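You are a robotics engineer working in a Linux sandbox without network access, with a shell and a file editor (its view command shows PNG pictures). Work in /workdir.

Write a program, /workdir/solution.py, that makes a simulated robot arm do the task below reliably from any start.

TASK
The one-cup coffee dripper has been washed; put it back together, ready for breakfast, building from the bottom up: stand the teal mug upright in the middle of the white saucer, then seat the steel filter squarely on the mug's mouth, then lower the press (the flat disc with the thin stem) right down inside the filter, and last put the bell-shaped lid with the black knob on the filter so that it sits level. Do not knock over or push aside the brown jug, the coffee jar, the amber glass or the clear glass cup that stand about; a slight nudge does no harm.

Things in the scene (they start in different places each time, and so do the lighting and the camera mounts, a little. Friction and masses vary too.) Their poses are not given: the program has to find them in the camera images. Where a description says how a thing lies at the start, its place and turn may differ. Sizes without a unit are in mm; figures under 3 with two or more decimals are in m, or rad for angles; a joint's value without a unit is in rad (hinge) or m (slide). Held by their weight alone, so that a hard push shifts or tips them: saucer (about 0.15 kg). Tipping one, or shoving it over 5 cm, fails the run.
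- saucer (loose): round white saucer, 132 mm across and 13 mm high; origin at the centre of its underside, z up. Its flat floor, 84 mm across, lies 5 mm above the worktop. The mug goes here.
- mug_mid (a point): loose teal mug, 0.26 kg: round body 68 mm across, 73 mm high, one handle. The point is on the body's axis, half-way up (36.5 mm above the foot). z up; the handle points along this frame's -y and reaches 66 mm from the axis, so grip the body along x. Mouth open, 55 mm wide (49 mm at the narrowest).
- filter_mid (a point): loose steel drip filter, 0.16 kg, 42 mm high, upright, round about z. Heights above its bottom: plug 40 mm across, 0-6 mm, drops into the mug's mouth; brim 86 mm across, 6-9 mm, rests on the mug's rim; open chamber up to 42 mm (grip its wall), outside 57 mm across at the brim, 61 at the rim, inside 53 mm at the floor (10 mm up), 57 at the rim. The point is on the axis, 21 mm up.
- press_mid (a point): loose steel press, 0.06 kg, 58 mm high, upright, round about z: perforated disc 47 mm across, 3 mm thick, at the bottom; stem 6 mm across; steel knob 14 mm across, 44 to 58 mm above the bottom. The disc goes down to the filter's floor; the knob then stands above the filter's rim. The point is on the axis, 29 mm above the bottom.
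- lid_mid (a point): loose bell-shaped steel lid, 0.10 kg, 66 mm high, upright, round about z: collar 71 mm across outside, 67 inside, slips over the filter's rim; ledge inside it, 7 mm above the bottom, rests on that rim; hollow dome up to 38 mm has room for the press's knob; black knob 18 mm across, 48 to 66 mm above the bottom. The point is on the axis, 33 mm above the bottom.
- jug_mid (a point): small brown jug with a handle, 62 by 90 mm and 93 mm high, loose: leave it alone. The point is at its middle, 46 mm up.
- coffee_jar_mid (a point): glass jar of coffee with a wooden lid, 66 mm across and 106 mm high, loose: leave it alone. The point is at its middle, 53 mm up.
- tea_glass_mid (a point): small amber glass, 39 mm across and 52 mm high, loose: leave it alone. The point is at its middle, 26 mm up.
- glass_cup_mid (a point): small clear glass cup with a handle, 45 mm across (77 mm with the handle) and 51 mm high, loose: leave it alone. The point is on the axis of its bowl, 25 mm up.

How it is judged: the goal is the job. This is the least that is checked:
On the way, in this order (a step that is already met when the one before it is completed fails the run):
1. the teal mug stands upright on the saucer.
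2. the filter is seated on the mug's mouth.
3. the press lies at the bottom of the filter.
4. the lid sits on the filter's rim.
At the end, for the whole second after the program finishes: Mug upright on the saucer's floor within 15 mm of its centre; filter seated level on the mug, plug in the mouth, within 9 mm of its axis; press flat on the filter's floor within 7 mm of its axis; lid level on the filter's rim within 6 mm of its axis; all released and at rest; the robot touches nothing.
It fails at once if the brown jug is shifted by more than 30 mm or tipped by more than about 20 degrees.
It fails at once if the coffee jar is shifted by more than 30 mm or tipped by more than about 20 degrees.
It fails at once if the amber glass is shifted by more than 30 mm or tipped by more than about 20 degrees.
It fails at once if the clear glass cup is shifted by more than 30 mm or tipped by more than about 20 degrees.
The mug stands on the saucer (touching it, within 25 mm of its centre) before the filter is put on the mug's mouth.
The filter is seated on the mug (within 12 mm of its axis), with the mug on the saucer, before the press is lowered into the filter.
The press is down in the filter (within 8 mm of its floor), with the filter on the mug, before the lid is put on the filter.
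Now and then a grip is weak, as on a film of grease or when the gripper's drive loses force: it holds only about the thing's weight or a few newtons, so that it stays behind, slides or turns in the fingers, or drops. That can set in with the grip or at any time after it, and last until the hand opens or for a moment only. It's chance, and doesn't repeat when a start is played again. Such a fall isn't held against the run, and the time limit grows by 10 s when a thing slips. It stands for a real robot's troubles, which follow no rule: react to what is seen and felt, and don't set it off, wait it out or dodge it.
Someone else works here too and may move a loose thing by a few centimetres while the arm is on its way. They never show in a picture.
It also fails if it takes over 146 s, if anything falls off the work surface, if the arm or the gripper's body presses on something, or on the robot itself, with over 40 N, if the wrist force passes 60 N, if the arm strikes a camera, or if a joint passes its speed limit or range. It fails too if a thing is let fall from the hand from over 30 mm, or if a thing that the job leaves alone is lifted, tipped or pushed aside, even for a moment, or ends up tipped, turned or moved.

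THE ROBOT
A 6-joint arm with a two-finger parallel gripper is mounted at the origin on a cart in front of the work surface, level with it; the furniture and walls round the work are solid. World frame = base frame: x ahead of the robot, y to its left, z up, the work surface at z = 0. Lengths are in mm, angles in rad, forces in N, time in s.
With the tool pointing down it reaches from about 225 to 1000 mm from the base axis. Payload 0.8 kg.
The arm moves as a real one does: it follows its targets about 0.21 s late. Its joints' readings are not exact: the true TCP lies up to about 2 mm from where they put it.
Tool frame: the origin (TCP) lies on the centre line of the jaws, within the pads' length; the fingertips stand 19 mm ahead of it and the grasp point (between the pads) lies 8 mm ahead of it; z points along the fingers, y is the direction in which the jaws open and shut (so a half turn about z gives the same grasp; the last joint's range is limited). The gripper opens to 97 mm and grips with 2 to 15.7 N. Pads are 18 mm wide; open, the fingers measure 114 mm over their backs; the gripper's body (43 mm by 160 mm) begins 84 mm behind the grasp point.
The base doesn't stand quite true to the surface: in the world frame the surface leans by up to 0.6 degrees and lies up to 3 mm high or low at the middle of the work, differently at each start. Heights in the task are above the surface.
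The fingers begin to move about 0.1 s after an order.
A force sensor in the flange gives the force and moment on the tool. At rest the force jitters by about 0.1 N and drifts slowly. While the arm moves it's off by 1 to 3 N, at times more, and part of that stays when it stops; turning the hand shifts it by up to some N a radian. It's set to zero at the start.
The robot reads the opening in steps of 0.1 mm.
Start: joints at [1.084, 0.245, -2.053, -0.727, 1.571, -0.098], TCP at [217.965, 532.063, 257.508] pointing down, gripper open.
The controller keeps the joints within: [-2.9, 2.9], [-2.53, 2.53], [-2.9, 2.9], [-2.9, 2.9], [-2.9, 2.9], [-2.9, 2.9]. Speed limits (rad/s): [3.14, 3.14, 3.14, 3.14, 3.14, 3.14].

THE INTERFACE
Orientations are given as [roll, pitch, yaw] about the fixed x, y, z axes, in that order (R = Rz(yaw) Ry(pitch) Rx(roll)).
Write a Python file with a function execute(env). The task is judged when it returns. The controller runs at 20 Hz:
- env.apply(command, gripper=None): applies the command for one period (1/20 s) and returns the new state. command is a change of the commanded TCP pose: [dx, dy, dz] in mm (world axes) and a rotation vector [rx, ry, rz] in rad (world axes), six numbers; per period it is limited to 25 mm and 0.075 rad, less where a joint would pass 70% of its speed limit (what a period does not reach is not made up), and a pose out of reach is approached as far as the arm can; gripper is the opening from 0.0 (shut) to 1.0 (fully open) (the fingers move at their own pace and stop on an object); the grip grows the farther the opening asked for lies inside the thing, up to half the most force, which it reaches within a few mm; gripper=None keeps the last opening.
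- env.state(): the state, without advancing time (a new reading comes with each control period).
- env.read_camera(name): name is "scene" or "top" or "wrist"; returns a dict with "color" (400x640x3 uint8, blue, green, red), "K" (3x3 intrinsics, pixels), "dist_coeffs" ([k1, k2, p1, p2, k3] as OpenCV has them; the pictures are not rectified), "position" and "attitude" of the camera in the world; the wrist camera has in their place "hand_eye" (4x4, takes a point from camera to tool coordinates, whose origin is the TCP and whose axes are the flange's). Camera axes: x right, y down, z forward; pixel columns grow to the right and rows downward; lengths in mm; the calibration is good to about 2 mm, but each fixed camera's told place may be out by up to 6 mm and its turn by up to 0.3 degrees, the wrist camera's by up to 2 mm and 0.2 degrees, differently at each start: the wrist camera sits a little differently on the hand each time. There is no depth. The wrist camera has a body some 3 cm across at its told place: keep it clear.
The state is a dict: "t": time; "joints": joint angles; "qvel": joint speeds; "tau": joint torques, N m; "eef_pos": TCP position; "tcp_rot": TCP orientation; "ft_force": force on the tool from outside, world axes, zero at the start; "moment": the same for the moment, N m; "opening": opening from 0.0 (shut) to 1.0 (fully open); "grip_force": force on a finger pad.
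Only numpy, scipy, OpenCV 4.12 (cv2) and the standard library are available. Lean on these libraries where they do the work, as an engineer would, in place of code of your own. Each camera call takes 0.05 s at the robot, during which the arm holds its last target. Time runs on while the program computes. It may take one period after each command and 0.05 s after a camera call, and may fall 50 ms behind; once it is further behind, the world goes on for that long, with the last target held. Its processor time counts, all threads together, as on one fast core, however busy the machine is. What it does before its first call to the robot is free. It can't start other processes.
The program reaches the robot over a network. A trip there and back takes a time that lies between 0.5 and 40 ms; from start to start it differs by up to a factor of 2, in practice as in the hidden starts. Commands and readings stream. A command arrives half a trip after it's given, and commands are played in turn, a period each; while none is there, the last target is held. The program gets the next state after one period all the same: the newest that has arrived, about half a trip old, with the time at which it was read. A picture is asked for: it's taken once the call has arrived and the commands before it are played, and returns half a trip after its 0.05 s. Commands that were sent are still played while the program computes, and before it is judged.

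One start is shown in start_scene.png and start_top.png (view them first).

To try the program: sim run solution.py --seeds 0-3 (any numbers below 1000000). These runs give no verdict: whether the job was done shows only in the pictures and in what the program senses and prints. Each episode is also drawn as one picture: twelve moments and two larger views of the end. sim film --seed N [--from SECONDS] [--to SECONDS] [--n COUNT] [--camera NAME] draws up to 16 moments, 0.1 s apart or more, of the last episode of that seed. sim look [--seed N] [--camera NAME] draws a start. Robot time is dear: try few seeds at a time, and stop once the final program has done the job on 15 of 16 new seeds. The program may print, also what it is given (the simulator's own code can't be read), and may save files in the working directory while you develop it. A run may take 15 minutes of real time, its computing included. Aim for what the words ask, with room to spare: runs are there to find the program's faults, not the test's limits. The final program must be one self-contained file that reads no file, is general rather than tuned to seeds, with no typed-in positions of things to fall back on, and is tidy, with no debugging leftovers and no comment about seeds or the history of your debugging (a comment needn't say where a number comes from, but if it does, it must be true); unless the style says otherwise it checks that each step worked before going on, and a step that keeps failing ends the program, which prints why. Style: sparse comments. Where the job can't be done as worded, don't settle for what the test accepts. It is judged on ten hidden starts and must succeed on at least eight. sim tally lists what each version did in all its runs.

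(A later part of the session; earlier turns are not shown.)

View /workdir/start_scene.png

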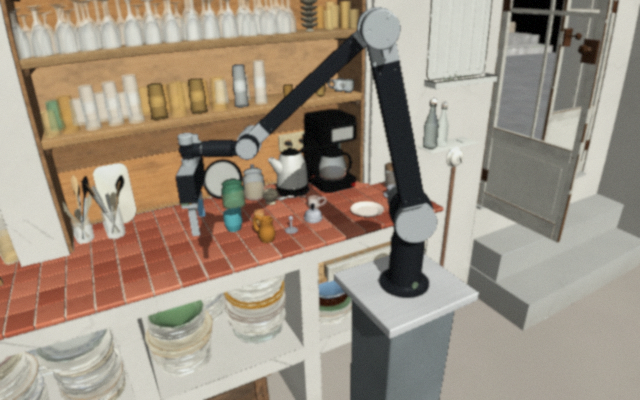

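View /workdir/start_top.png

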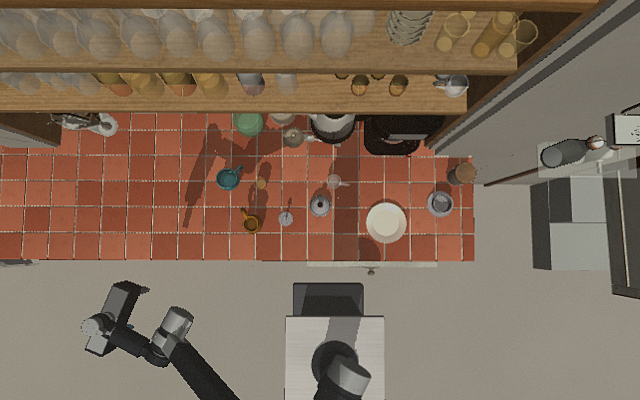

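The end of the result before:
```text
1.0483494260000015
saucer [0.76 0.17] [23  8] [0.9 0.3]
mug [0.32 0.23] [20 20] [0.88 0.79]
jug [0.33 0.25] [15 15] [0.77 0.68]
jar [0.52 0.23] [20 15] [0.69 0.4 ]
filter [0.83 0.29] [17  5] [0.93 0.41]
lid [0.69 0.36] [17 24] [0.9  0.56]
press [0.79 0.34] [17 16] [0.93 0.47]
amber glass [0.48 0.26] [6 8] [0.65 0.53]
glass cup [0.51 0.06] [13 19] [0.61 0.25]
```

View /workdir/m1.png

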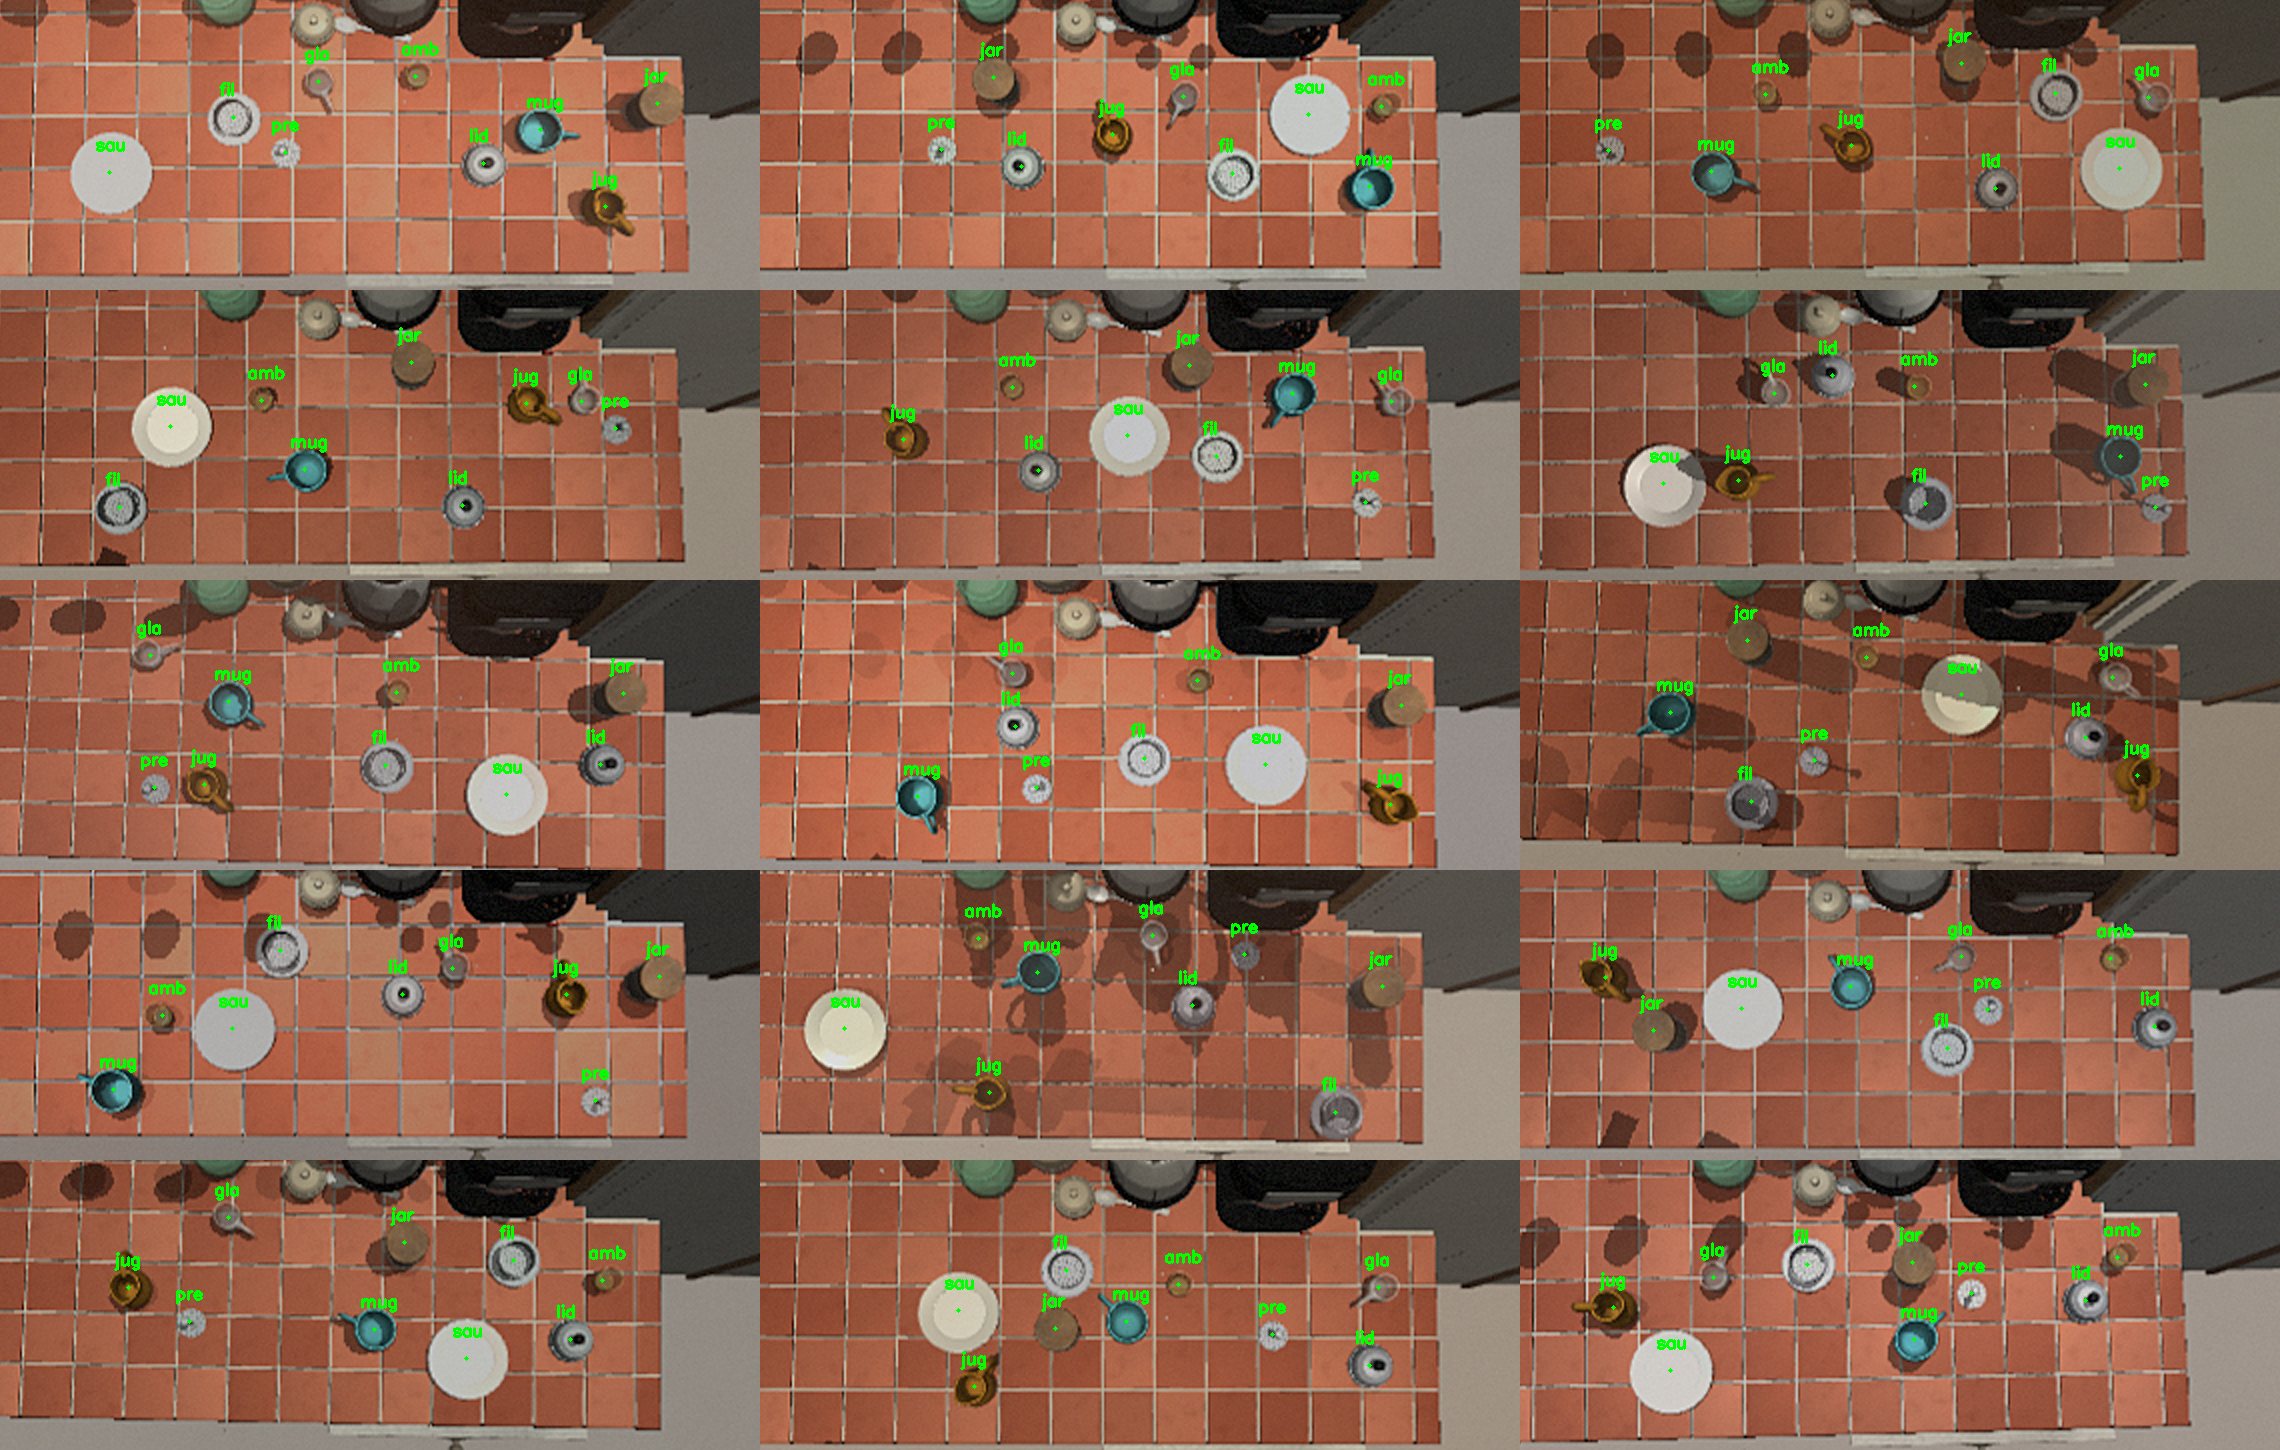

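```bash
cd /workdir; python3 - <<'E'
s=open('part_robot.py').read()
s=s.replace('''np.clip(pose - self.pose, *np.outer((-1, 1), (14.4, 14.4, 14.4, 0.074)) * (1.6, 1.6, 1.6, 1))
''','''pose - self.pose
        change /= max(1, np.linalg.norm(change[:3]) / 24, abs(change[3]) / 0.074)
''')
open('part_robot.py','w').write(s)
E
python3 mk.py; time sim run dev.py --seeds 0; python3 show.py 0
```

View /workdir/m.png

```text
seed 0: ran (64.47 s, 1.04 s of it while the program computed)
  peaks (forces smoothed over 0.04 s; joint_speed as a share of its limit): {'wrist_N': 9.41, 'joint_speed': 0.42}
  printed:
      3.7 #0 mug r20 [628.9 303.9   0.6] d [-3.4 -1.7  0.6] sup 0.67 tilt 0.00 open 97.0 yaw 2.9
      3.7 #1 mug r60 [628.9 303.9   0.6] d [-3.4 -1.7  0.6] sup 0.67 tilt 0.00 open 97.0 yaw 2.9
      5.3 #2 mug r20 [628.8 304.7   0.6] d [-0.1  0.8  0. ] sup 0.67 tilt 0.00 open 97.0 yaw -3.1
      5.3 #3 mug r60 [628.8 304.7   0.6] d [-0.1  0.8  0. ] sup 0.67 tilt 0.00 open 97.0 yaw -3.1
      7.4 #4 mug r10 [628.5 305.2   1.9] d [-0.3  0.5  1.3] sup 0.73 tilt 0.00 open 97.0 yaw -3.1
      9.0 #5 mug r6 [628.2 306.2  22.8] d [0.2 0.8 4.8] sup 0.62 tilt 0.02 open 66.8 yaw -3.1
      11.2 #6 mug r6 [598.8 136.7  35.4] d [0.8 0.4 5.4] sup 0.62 tilt 0.02 open 66.8 yaw 2.3
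      11.2 #7 saucer r16 [543.9 186.8   2.4] d [-2.5 -2.1  2.4] sup 0.95 tilt 0.00 open 66.8 yaw 2.3
    mug seat error 3.6038584312613153
      16.3 #8 mug r6 [595.7 134.1  37.2] d [0.7 0.4 4.9] sup 0.61 tilt 0.02 open 66.8 yaw 2.3
      16.3 #9 saucer r16 [544.  186.9   2.4] d [ 0.   0.1 -0. ] sup 0.94 tilt 0.00 open 66.8 yaw 2.3
    mug seat error 3.1261324523595633
      20.9 #10 mug r14 [545.1 187.1   6.3] d [ 1.1  0.2 -1.1] sup 0.64 tilt 0.01 open 97.0 yaw 2.3
    mug check [ 1.1  0.2 -1.1] 0.6384463840060763 0.009834619049569697
      23.4 #11 filter r20 [ 375.  -351.5   -0.5] d [-2.8 -4.4 -0.5] sup 0.78 tilt 0.00 open 97.0 yaw 2.0
      25.3 #12 filter r10 [ 375.1 -351.1    0.2] d [0.1 0.3 0.7] sup 0.70 tilt 0.00 open 88.0 yaw 2.0
      26.9 #13 filter r6 [ 375.4 -350.2   16.3] d [ 0.7  0.3 -0.3] sup 0.73 tilt 0.01 open 61.1 yaw 2.0
      30.8 #14 filter r6 [573.3 109.5  97.9] d [0.6 0.2 1.6] sup 0.58 tilt 0.03 open 61.1 yaw 1.9
      30.8 #15 mug r16 [544.3 187.4   6.5] d [-0.8  0.3  0.2] sup 0.76 tilt 0.00 open 61.1 yaw 1.9
    filter seat error 2.207530724398481
      35.6 #16 filter r14 [546.1 187.8  73.6] d [1.8 0.4 0.1] sup 0.82 tilt 0.02 open 97.0 yaw 1.9
    filter check [1.8 0.4 0.1] 0.8180783128491338 0.01867280841773382
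      37.2 #17 press r20 [514.5  19.6  -0.2] d [-2.7 -3.  -0.2] sup 0.88 tilt 0.00 open 97.0 yaw 1.9
      39.5 #18 press r10 [514.7  19.7   0.9] d [0.3 0.1 1.1] sup 0.90 tilt 0.00 open 40.0 yaw 1.9
      41.0 #19 press r6 [514.4  19.9  18.2] d [ 0.7 -0.2  1.1] sup 0.94 tilt 0.01 open 13.7 yaw 1.9
      42.8 #20 press r6 [568.7 127.3 135.3] d [ 1.  -0.2  1.1] sup 0.95 tilt 0.01 open 13.7 yaw 1.9
      42.8 #21 filter r16 [545.9 188.6  73.6] d [-0.2  0.8  0. ] sup 0.71 tilt 0.00 open 13.7 yaw 1.9
    press seat error -0.49131385744465206
      49.1 #22 press r14 [542.5 192.9  84.4] d [-3.4  4.3  0.7] sup 0.52 tilt 0.02 open 90.9 yaw 1.9
    press check [-3.4  4.3  0.7] 0.516725362733353 0.017634987332098666
      51.0 #23 lid r20 [ 550.8 -157.5    2.9] d [-3.1 -4.4  2.9] sup 0.73 tilt 0.00 open 97.0 yaw 1.9
      53.1 #24 lid r10 [ 550.8 -157.5    2.9] d [-0.1  0.   0. ] sup 0.79 tilt 0.00 open 44.0 yaw 1.9
      54.7 #25 lid r6 [ 550.2 -156.4   18.7] d [0.4 0.3 0.1] sup 0.85 tilt 0.01 open 17.8 yaw 1.9
      57.5 #26 lid r6 [571.8 117.3 155.2] d [ 0.4  0.1 -0.5] sup 0.82 tilt 0.01 open 17.8 yaw 1.9
      57.5 #27 filter r16 [546.1 188.8  73. ] d [ 0.2  0.1 -0.6] sup 0.72 tilt 0.00 open 17.8 yaw 1.9
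    lid seat error 3.171891717870153
      62.6 #28 lid r14 [547.3 189.6 113.2] d [1.3 0.9 5.1] sup 0.72 tilt 0.02 open 93.5 yaw 1.9
    lid check [1.3 0.9 5.1] 0.7214808213083368 0.018450338635970783
    log 0 end 63.1667
seed 0 drawn, picture: /workdir/pics/film_33_0.png
1 run

real	3m9.401s
user	0m0.040s
sys	0m0.036s
```

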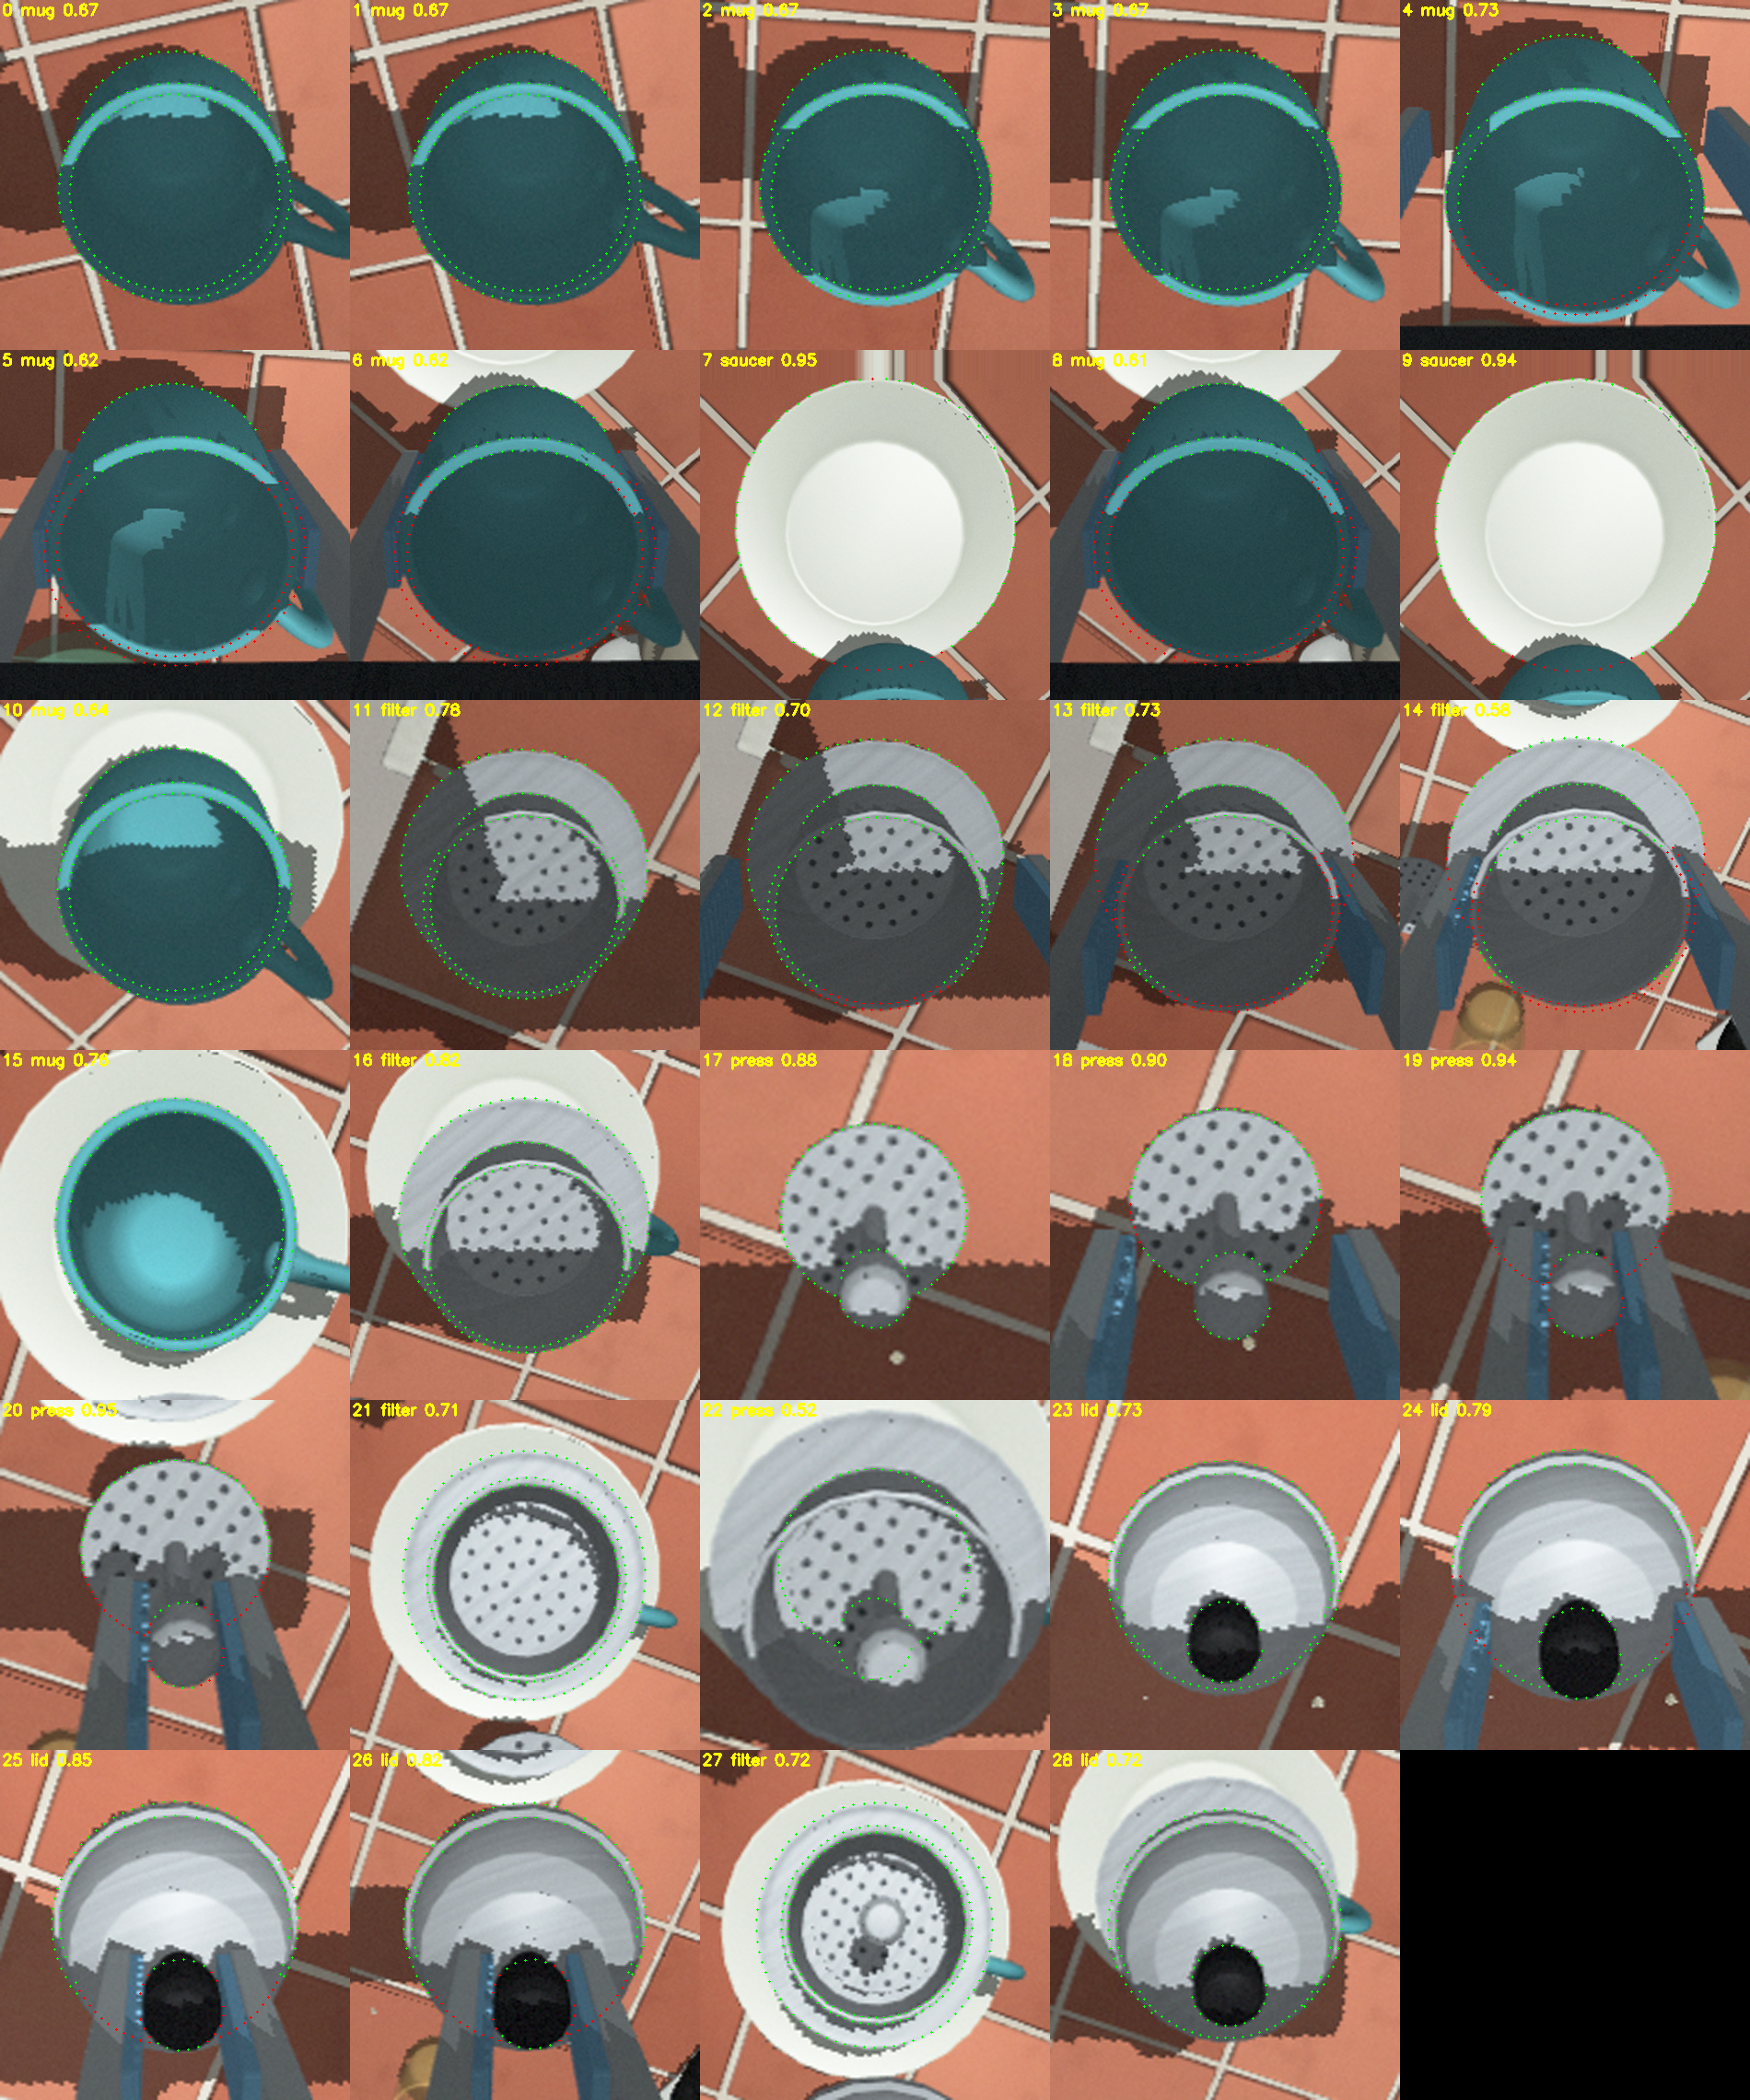

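```bash
cd /workdir; cat > t4.py <<'E'
from show import *
import dataclasses as dc
np.set_printoptions(precision=2,suppress=True,linewidth=200)
out,_=pickle.load(open('d/p1.pkl','rb'));L=load(0)
V=[wrist_view(o[2],o[1]) for o in out]
W=lambda i:wrist_view(*L['shots'][L['fits'][i][0]][1:])
def bundle(make,x0,groups,sig):
    # groups: (views, position, z sigma)
    x=np.r_[x0,np.concatenate([g[1] for g in groups])].astype(float);n=len(x0);xi=x.copy()
    s=np.r_[sig,np.concatenate([[20,20,g[2]] for g in groups])]
    for width in (3,3,2.5,2,2,1.5,1.5,1.2,1.2,1.2,1.2):
        A=np.diag(1/s**2);b=-A@(x-xi);sup=[]
        for gi,g in enumerate(groups):
            for v in g[0]:
                pos=x[n+3*gi:n+3*gi+3];k=make(x[:n]);pts,uv,nr=project_outline(v,k,pos,np.eye(3))
                e,st=nearest_edges(v,uv,nr,width);seen=v.shows(uv[:,None])[:,0];w=seen*st/(1+(e/(.4*width))**2)**2
                J=np.zeros((len(uv),len(x)))
                for j in list(range(n))+list(range(n+3*gi,n+3*gi+3)):
                    y=x.copy();y[j]+=1e-5;u2=project_outline(v,make(y[:n]),y[n+3*gi:n+3*gi+3],np.eye(3))[1]
                    if len(u2)==len(uv):J[:,j]=np.clip(((u2-uv)*nr).sum(1)/1e-5,-5,5)
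                A=A+J.T@(w[:,None]*J);b=b+J.T@(w*e);sup.append((seen*np.sqrt(st)*(abs(e)<.9)).sum()/seen.sum())
        x+=np.linalg.solve(A,b)
    print(x[:n],x[n:].reshape(-1,3),np.array(sup));return make(x[:n]),x[n:].reshape(-1,3)
if __name__=='__main__':
  H=[0,6,12,18,26,36,46,58]
  mk=lambda p:dc.replace(KINDS['mug'],solids=(tuple(zip(p[:8],H))+((p[8],p[9]),),),rims=((p[8],p[9]),(p[10],p[9])))
  G=[([V[0],V[1],V[3],V[4],W(0),W(2),W(4)],[628.8,304.7,2.6],.3),([W(10),W(15)],[544.5,187.2,7.2],.5),([W(5)],[628.2,306.2,19],3),([W(6)],[598.8,136.7,31],3)]
  KINDS['mug'],P=bundle(mk,[26,28.5,30.5,32,33.3,34,34,33.5,32.4,72.5,29.3],G,[1]*9+[.3,1])
  ims=[draw(v,'mug',Fit(p,np.array([0,0,1.]),0)) for g,p in zip(G,P) for v in g[0]][:10]
  mk=lambda p:dc.replace(KINDS['lid'],solids=(((35.5,0),(p[0],p[1])),((p[2],p[3]),(p[4],p[5]),(p[6],p[7])),((p[8],46),(p[9],53),(p[10],61),(p[11],66))))
  G=[([V[7],V[8],W(23),W(24)],[550.8,-157.5,.5],.3),([W(28)],[547,189,109],3),([W(25)],[550.2,-156.4,17],3),([W(26)],[571.8,117.3,153],3)]
  KINDS['lid'],P=bundle(mk,[35.5,10,33.5,11,30,26,20,34,6,9,9,6],G,[1,2,1,2,2,2,2,2,1,1,1,1])
  ims+=[draw(v,'lid',Fit(p,np.array([0,0,1.]),0)) for g,p in zip(G,P) for v in g[0]]
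  sheet(ims)
E
python3 t4.py
cat > tr.py <<'E'
from show import *
L=load(sys.argv[1]);a,b=map(float,sys.argv[2:4]);np.set_printoptions(precision=1,suppress=True)
for s,c,g in L['states'][::int(sys.argv[4]) if len(sys.argv)>4 else 1]:
    if a<=s['t']<=b: print('%.2f'%s['t'],s['eef_pos'],'dz %.2f'%c[2],s['ft_force'],'%.1f %.1f'%(s['opening']*97,s['grip_force']))
E
python3 tr.py 0 7.4 9 2; echo; python3 tr.py 0 12.4 15; echo;python3 tr.py 0 59.5 62.5
```

View /workdir/m.png

View /workdir/pics/film_33_0.png

```text
[25.04 27.88 30.12 31.74 33.22 33.94 33.65 33.39 32.42 72.6  29.35] [[628.47 304.31   2.98]
 [544.35 187.37   6.63]
 [627.79 305.72  20.78]
 [598.02 136.74  32.79]] [0.76 0.67 0.54 0.44 0.62 0.62 0.33 0.64 0.76 0.81 0.8 ]
[35.6   9.2  33.59 11.39 30.91 25.38 20.   34.    6.    9.12  9.33  6.  ] [[ 551.07 -157.76    0.66]
 [ 547.59  189.03  108.78]
 [ 550.47 -156.91   16.27]
 [ 572.18  116.9   153.27]] [0.63 0.92 0.9  0.85 0.88 0.9  0.89]
7.48 [629.  304.9  43.5] dz 0.68 [-8.6 -9.9 -0.4] 97.0 0.0
7.58 [628.9 305.2  43.5] dz 0.40 [-8.4 -9.8 -0.2] 97.0 0.0
7.68 [628.7 305.5  43.5] dz -0.17 [-8.8 -9.7 -0.2] 97.0 0.0
7.78 [628.7 305.6  43.5] dz -0.02 [-8.4 -9.3 -0.7] 97.0 0.0
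7.88 [628.6 305.7  43.5] dz 0.00 [-8.5 -9.8 -0.3] 97.0 0.0
7.98 [628.7 305.7  43.5] dz 0.00 [-8.3 -9.5 -0.5] 93.8 0.0
8.08 [628.5 305.6  43.3] dz 0.00 [-8.2 -9.3 -0.3] 80.9 0.0
8.18 [628.4 305.5  43.3] dz 0.00 [-10.   -6.4   1.1] 66.8 8.5
8.28 [628.4 305.6  43.3] dz 0.00 [-9.1 -9.6  0.1] 66.8 7.9
8.38 [628.4 305.6  43.2] dz 1.88 [-8.7 -9.2  1. ] 66.8 7.9
8.48 [627.6 305.3  43.5] dz 3.61 [-8.8 -9.9 -2.6] 66.8 7.9
8.58 [627.1 305.1  47.1] dz 2.15 [-9.2 -9.6 -4. ] 66.8 7.8
8.68 [627.6 305.3  53.6] dz -0.19 [ -9.3 -10.   -3.6] 66.8 7.8
8.78 [628.  305.4  58.5] dz -0.36 [-8.3 -9.5 -2.8] 66.8 7.9
8.88 [628.1 305.5  60. ] dz -0.01 [-9.3 -9.4 -3.2] 66.8 7.9

12.44 [544.6 185.7  74.2] dz 0.00 [-8.6 -2.1 -2.9] 66.8 7.8
12.49 [544.  186.5  74.3] dz -0.00 [-7.6 -2.5 -2.7] 66.8 7.8
12.54 [543.8 186.8  74.3] dz 0.00 [-7.4 -3.  -2.9] 66.8 7.8
12.59 [543.7 186.8  74.3] dz 0.00 [-7.6 -2.9 -3. ] 66.8 7.9
12.64 [543.7 186.8  74.3] dz 0.00 [-7.4 -3.  -2.7] 66.8 7.8
12.69 [543.6 186.8  74.3] dz 0.00 [-7.5 -3.1 -2.9] 66.8 7.8
12.74 [543.6 186.8  74.2] dz 0.00 [-7.3 -3.1 -2.7] 66.8 7.8
12.79 [543.5 186.8  74.2] dz 0.00 [-7.2 -2.7 -2.9] 66.8 7.9
12.84 [543.5 186.8  74.2] dz -2.49 [-7.3 -2.9 -2.7] 66.8 7.9
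12.89 [543.5 186.8  74.2] dz -2.20 [-7.5 -3.1 -2.9] 66.8 7.8
12.94 [543.8 186.8  74.4] dz -4.10 [-7.5 -3.3 -2.9] 66.8 7.8
12.99 [544.3 187.   74.9] dz -4.23 [-7.8 -3.7 -2.7] 66.8 7.9
13.04 [545.  187.1  74.7] dz -3.75 [-7.4 -3.4 -1.8] 66.8 7.8
13.09 [545.3 187.2  72.6] dz -3.33 [-7.7 -2.7 -2.3] 66.8 7.8
13.14 [545.2 187.2  69.1] dz -2.55 [-7.7 -4.  -2.4] 66.8 7.9
13.19 [545.  187.1  64.9] dz -1.16 [-7.8 -2.8 -2.2] 66.8 7.8
13.24 [544.4 187.   60.6] dz 0.15 [-8.5 -3.1 -3.5] 66.8 7.9
13.29 [543.6 186.8  56.9] dz 0.68 [-8.1 -3.4 -3.6] 66.8 7.9
13.34 [543.2 186.7  54.2] dz 0.45 [-8.6 -2.9 -2.8] 66.8 7.8
13.39 [543.  186.7  52.7] dz 0.11 [-8.  -3.  -2.8] 66.8 7.9
13.44 [543.  186.7  52.1] dz 0.02 [-9.  -2.3 -2.7] 66.8 7.8
13.49 [543.1 186.7  52. ] dz -0.36 [-9.1 -2.5 -2.7] 66.8 7.9
13.54 [543.2 186.7  52. ] dz -0.31 [-8.9 -2.5 -2.5] 66.8 7.9
13.59 [543.2 186.7  51.9] dz -0.59 [-8.6 -2.7 -2.7] 66.8 7.8
13.64 [543.3 186.7  51.8] dz -0.60 [-8.6 -3.1 -2.9] 66.8 7.9
13.69 [543.3 186.7  51.5] dz -0.54 [-8.3 -2.6 -2.4] 66.8 7.8
13.74 [543.2 186.7  51.1] dz -0.50 [-8.1 -3.  -2.6] 66.8 7.9
13.79 [543.2 186.7  50.5] dz -0.50 [-8.4 -3.2 -2.6] 66.8 7.9
13.84 [543.2 186.7  50. ] dz -0.50 [-8.3 -3.1 -2.6] 66.8 7.9
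13.89 [543.1 186.7  49.4] dz -0.50 [-8.2 -2.4 -2.6] 66.8 7.8
13.94 [543.1 186.7  48.8] dz -0.50 [-9.  -2.8 -2.6] 66.8 7.9
13.99 [543.1 186.7  48.3] dz -0.50 [-8.8 -2.7 -1.9] 66.8 7.9
14.04 [543.1 186.7  47.8] dz -0.50 [-8.5 -2.1 -2.2] 66.8 7.8
14.09 [543.4 186.7  47.7] dz -0.50 [-9.7 -3.   3.3] 66.8 7.8
14.14 [543.7 186.8  47.7] dz -0.50 [-10.1  -3.1   5.8] 66.8 7.9
14.19 [543.9 186.8  47.6] dz 3.54 [-10.7  -3.7   9. ] 66.8 7.8
14.24 [544.  186.9  47.6] dz 0.00 [-10.6  -3.5   9.2] 66.8 7.9
14.29 [544.  186.9  47.6] dz 2.14 [-10.7  -3.3   9.1] 66.8 7.8
14.34 [544.  186.9  47.6] dz 1.88 [-10.9  -3.6   9.2] 66.8 7.8
14.39 [544.  186.9  47.6] dz 3.51 [-9.9 -3.3  9.8] 66.8 7.8
14.44 [543.8 186.8  47.6] dz 3.63 [-6.1 -2.4  4.9] 66.8 7.8
14.49 [542.6 186.6  47.7] dz 3.22 [-7.8 -2.6 -1.1] 66.8 7.9
14.54 [541.6 186.3  48.6] dz 3.02 [-8.7 -3.3 -3.8] 66.8 7.8
14.59 [541.6 186.3  51.4] dz 2.93 [-7.9 -2.9 -3.8] 66.8 7.9
14.64 [541.8 186.4  55. ] dz 2.53 [-8.1 -3.5 -3.7] 66.8 7.9
14.69 [542.1 186.4  58.9] dz 1.53 [-8.1 -3.  -3.3] 66.8 7.9
14.74 [542.3 186.5  62.7] dz 0.24 [-8.2 -3.5 -3.1] 66.8 7.8
14.79 [542.5 186.6  66. ] dz -0.54 [-7.9 -3.3 -2.5] 66.8 7.9
14.84 [542.7 186.6  68.5] dz -0.54 [-8.5 -3.  -3. ] 66.8 7.8
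14.89 [542.7 186.6  70. ] dz -0.16 [-8.  -3.5 -2.7] 66.8 7.8
14.94 [542.7 186.6  70.8] dz -0.03 [-8.1 -3.4 -3. ] 66.8 7.9
14.99 [542.6 186.6  71. ] dz 0.78 [-7.9 -3.  -3. ] 66.8 7.9

59.52 [545.7 188.8 184.5] dz 0.59 [-5.6 -1.2 -1.3] 17.8 7.8
59.57 [545.7 188.8 183.1] dz 0.17 [-5.8 -0.7 -0.9] 17.8 7.8
59.62 [545.7 189.  182.5] dz 0.03 [-5.5 -0.7 -0.7] 17.8 7.9
59.67 [545.8 189.2 182.5] dz -0.36 [-5.8 -0.4 -0.3] 17.8 7.9
59.72 [545.9 189.3 182.6] dz -0.31 [-5.4 -0.2 -1. ] 17.8 7.8
59.77 [546.  189.4 182.7] dz -0.59 [-5.6 -0.5 -1. ] 17.8 7.9
59.82 [546.1 189.4 182.8] dz -0.60 [-6.1 -0.5 -0.9] 17.8 7.8
59.87 [546.2 189.4 182.6] dz -0.54 [-5.3 -0.6 -0.8] 17.8 7.8
59.92 [546.2 189.4 182.1] dz -0.50 [-5.4 -0.9 -0.8] 17.8 7.8
59.97 [545.9 189.4 181.3] dz -0.50 [-5.4 -1.4 -1. ] 17.8 7.9
60.02 [545.7 189.3 180.5] dz -0.50 [-5.1 -0.8 -1.6] 17.8 7.8
60.07 [545.7 189.3 179.9] dz -0.50 [-5.1 -1.2 -1.6] 17.8 7.9
60.12 [545.7 189.3 179.4] dz -0.50 [-5.3 -1.  -1.5] 17.8 7.8
60.17 [545.7 189.3 178.9] dz -0.50 [-5.  -1.  -1.3] 17.8 7.9
60.22 [545.7 189.3 178.4] dz -0.50 [-6.1 -0.2 -0.5] 17.8 7.9
60.27 [545.8 189.3 177.9] dz -0.50 [-5.4 -0.2 -0.5] 17.8 7.8
60.32 [545.8 189.3 177.5] dz -0.50 [-5.8 -0.3 -0.7] 17.8 7.9
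60.37 [545.8 189.3 177. ] dz -0.50 [-5.9 -0.1 -1. ] 17.8 7.9
60.42 [545.8 189.3 176.5] dz -0.50 [-6.4 -0.6 -1. ] 17.8 7.8
60.47 [545.8 189.3 176. ] dz -0.50 [-6.  -0.4 -0.9] 17.8 7.8
60.52 [545.8 189.3 175.5] dz -0.50 [-5.5 -0.8 -1.2] 17.8 7.9
60.57 [545.8 189.3 175. ] dz -0.50 [-5.6 -1.  -1.1] 17.8 7.9
60.62 [545.8 189.3 174.5] dz -0.50 [-5.5 -1.1 -1. ] 17.8 7.8
60.67 [545.8 189.3 174. ] dz -0.50 [-5.9 -0.8  0.2] 17.8 7.8
60.72 [546.1 189.4 173.9] dz -0.50 [-6.2 -0.9  1.8] 17.8 7.8
60.77 [546.5 189.5 173.8] dz -0.50 [-6.8 -1.3  4.2] 17.8 7.8
60.82 [546.8 189.6 173.8] dz 3.63 [-6.6 -1.3  5.5] 17.8 7.8
60.87 [546.9 189.6 173.8] dz 0.00 [-6.5 -1.6  6.5] 17.8 7.8
60.92 [546.9 189.6 173.8] dz 0.00 [-6.7 -1.6  6.8] 17.8 7.8
60.97 [546.9 189.6 173.8] dz 0.00 [-6.9 -1.4  6.5] 17.8 7.9
61.02 [546.4 189.5 173.3] dz 0.00 [-5.1 -1.7  0.2] 21.0 0.0
61.07 [546.1 189.4 173.1] dz 0.00 [-5.7 -1.3 -0.3] 27.0 0.0
61.12 [545.9 189.4 172.9] dz 0.00 [-5.4 -1.  -0.2] 33.9 0.0
61.17 [545.7 189.3 172.8] dz 0.00 [-5.7 -1.   0. ] 39.1 0.0
61.22 [545.6 189.3 172.7] dz 0.00 [-5.6 -1.  -0. ] 41.0 0.0
61.27 [545.5 189.3 172.6] dz 0.00 [-5.5 -1.  -0. ] 41.6 0.0
61.32 [545.5 189.2 172.6] dz 0.00 [-5.2 -0.9  0.1] 41.9 0.0
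61.37 [545.4 189.2 172.5] dz 0.00 [-5.3 -0.9  0.2] 41.9 0.0
61.42 [545.4 189.2 172.5] dz 0.00 [-5.5 -0.6  0.4] 42.0 0.0
61.47 [545.4 189.2 172.5] dz 3.92 [-5.5 -0.8  0.3] 42.0 0.0
61.52 [545.2 189.2 172.3] dz 3.45 [-5.5 -0.8  0.1] 42.0 0.0
61.57 [544.7 189.  172.7] dz 6.44 [-5.8 -0.6 -0.6] 42.0 0.0
61.62 [543.9 188.9 174.1] dz 6.65 [-5.8 -0.1 -0.8] 42.0 0.0
61.67 [542.7 188.6 176.5] dz 5.91 [-5.7 -0.7 -1. ] 42.0 0.0
61.72 [541.9 188.4 180.4] dz 5.50 [-5.1 -1.2 -1.3] 42.0 0.0
61.77 [542.3 188.5 186. ] dz 5.05 [-5.7  0.2 -0.6] 42.0 0.0
61.82 [543.2 188.7 192.5] dz 3.50 [-6.2 -0.6 -0.2] 42.0 0.0
61.87 [544.2 188.9 198.8] dz 1.04 [-5.4 -0.5  0.3] 42.0 0.0
61.92 [544.9 189.1 204.5] dz -0.78 [-6.  -0.7  0.2] 42.0 0.0
61.97 [545.5 189.2 208.9] dz -1.13 [-5.4  0.3  0.2] 42.0 0.0
62.02 [545.8 189.3 211.8] dz -0.48 [-5.4 -0.5  0.3] 42.0 0.0
62.07 [545.8 189.3 213.1] dz -0.07 [-5.5 -0.5  0.3] 42.0 0.0
62.12 [545.7 189.3 213.4] dz -0.01 [-5.3 -0.6  0.2] 42.0 0.0
62.17 [545.5 189.3 213.3] dz 0.00 [-5.6 -0.7  0.1] 42.0 0.0
62.22 [545.4 189.2 213.2] dz 0.00 [-5.9 -0.6 -0.1] 42.0 0.0
62.27 [545.4 189.2 213.2] dz 0.00 [-6.1 -0.6  0.1] 45.2 0.0
62.32 [545.5 189.3 213.3] dz 0.00 [-5.8 -0.7 -0.1] 51.1 0.0
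62.37 [545.6 189.3 213.3] dz 0.00 [-5.9 -0.7  0.3] 58.1 0.0
62.42 [545.6 189.3 213.4] dz 0.00 [-6.3 -0.5  0.2] 65.3 0.0
62.47 [545.7 189.3 213.4] dz 0.00 [-6.1 -0.6  0.4] 72.8 0.0
```

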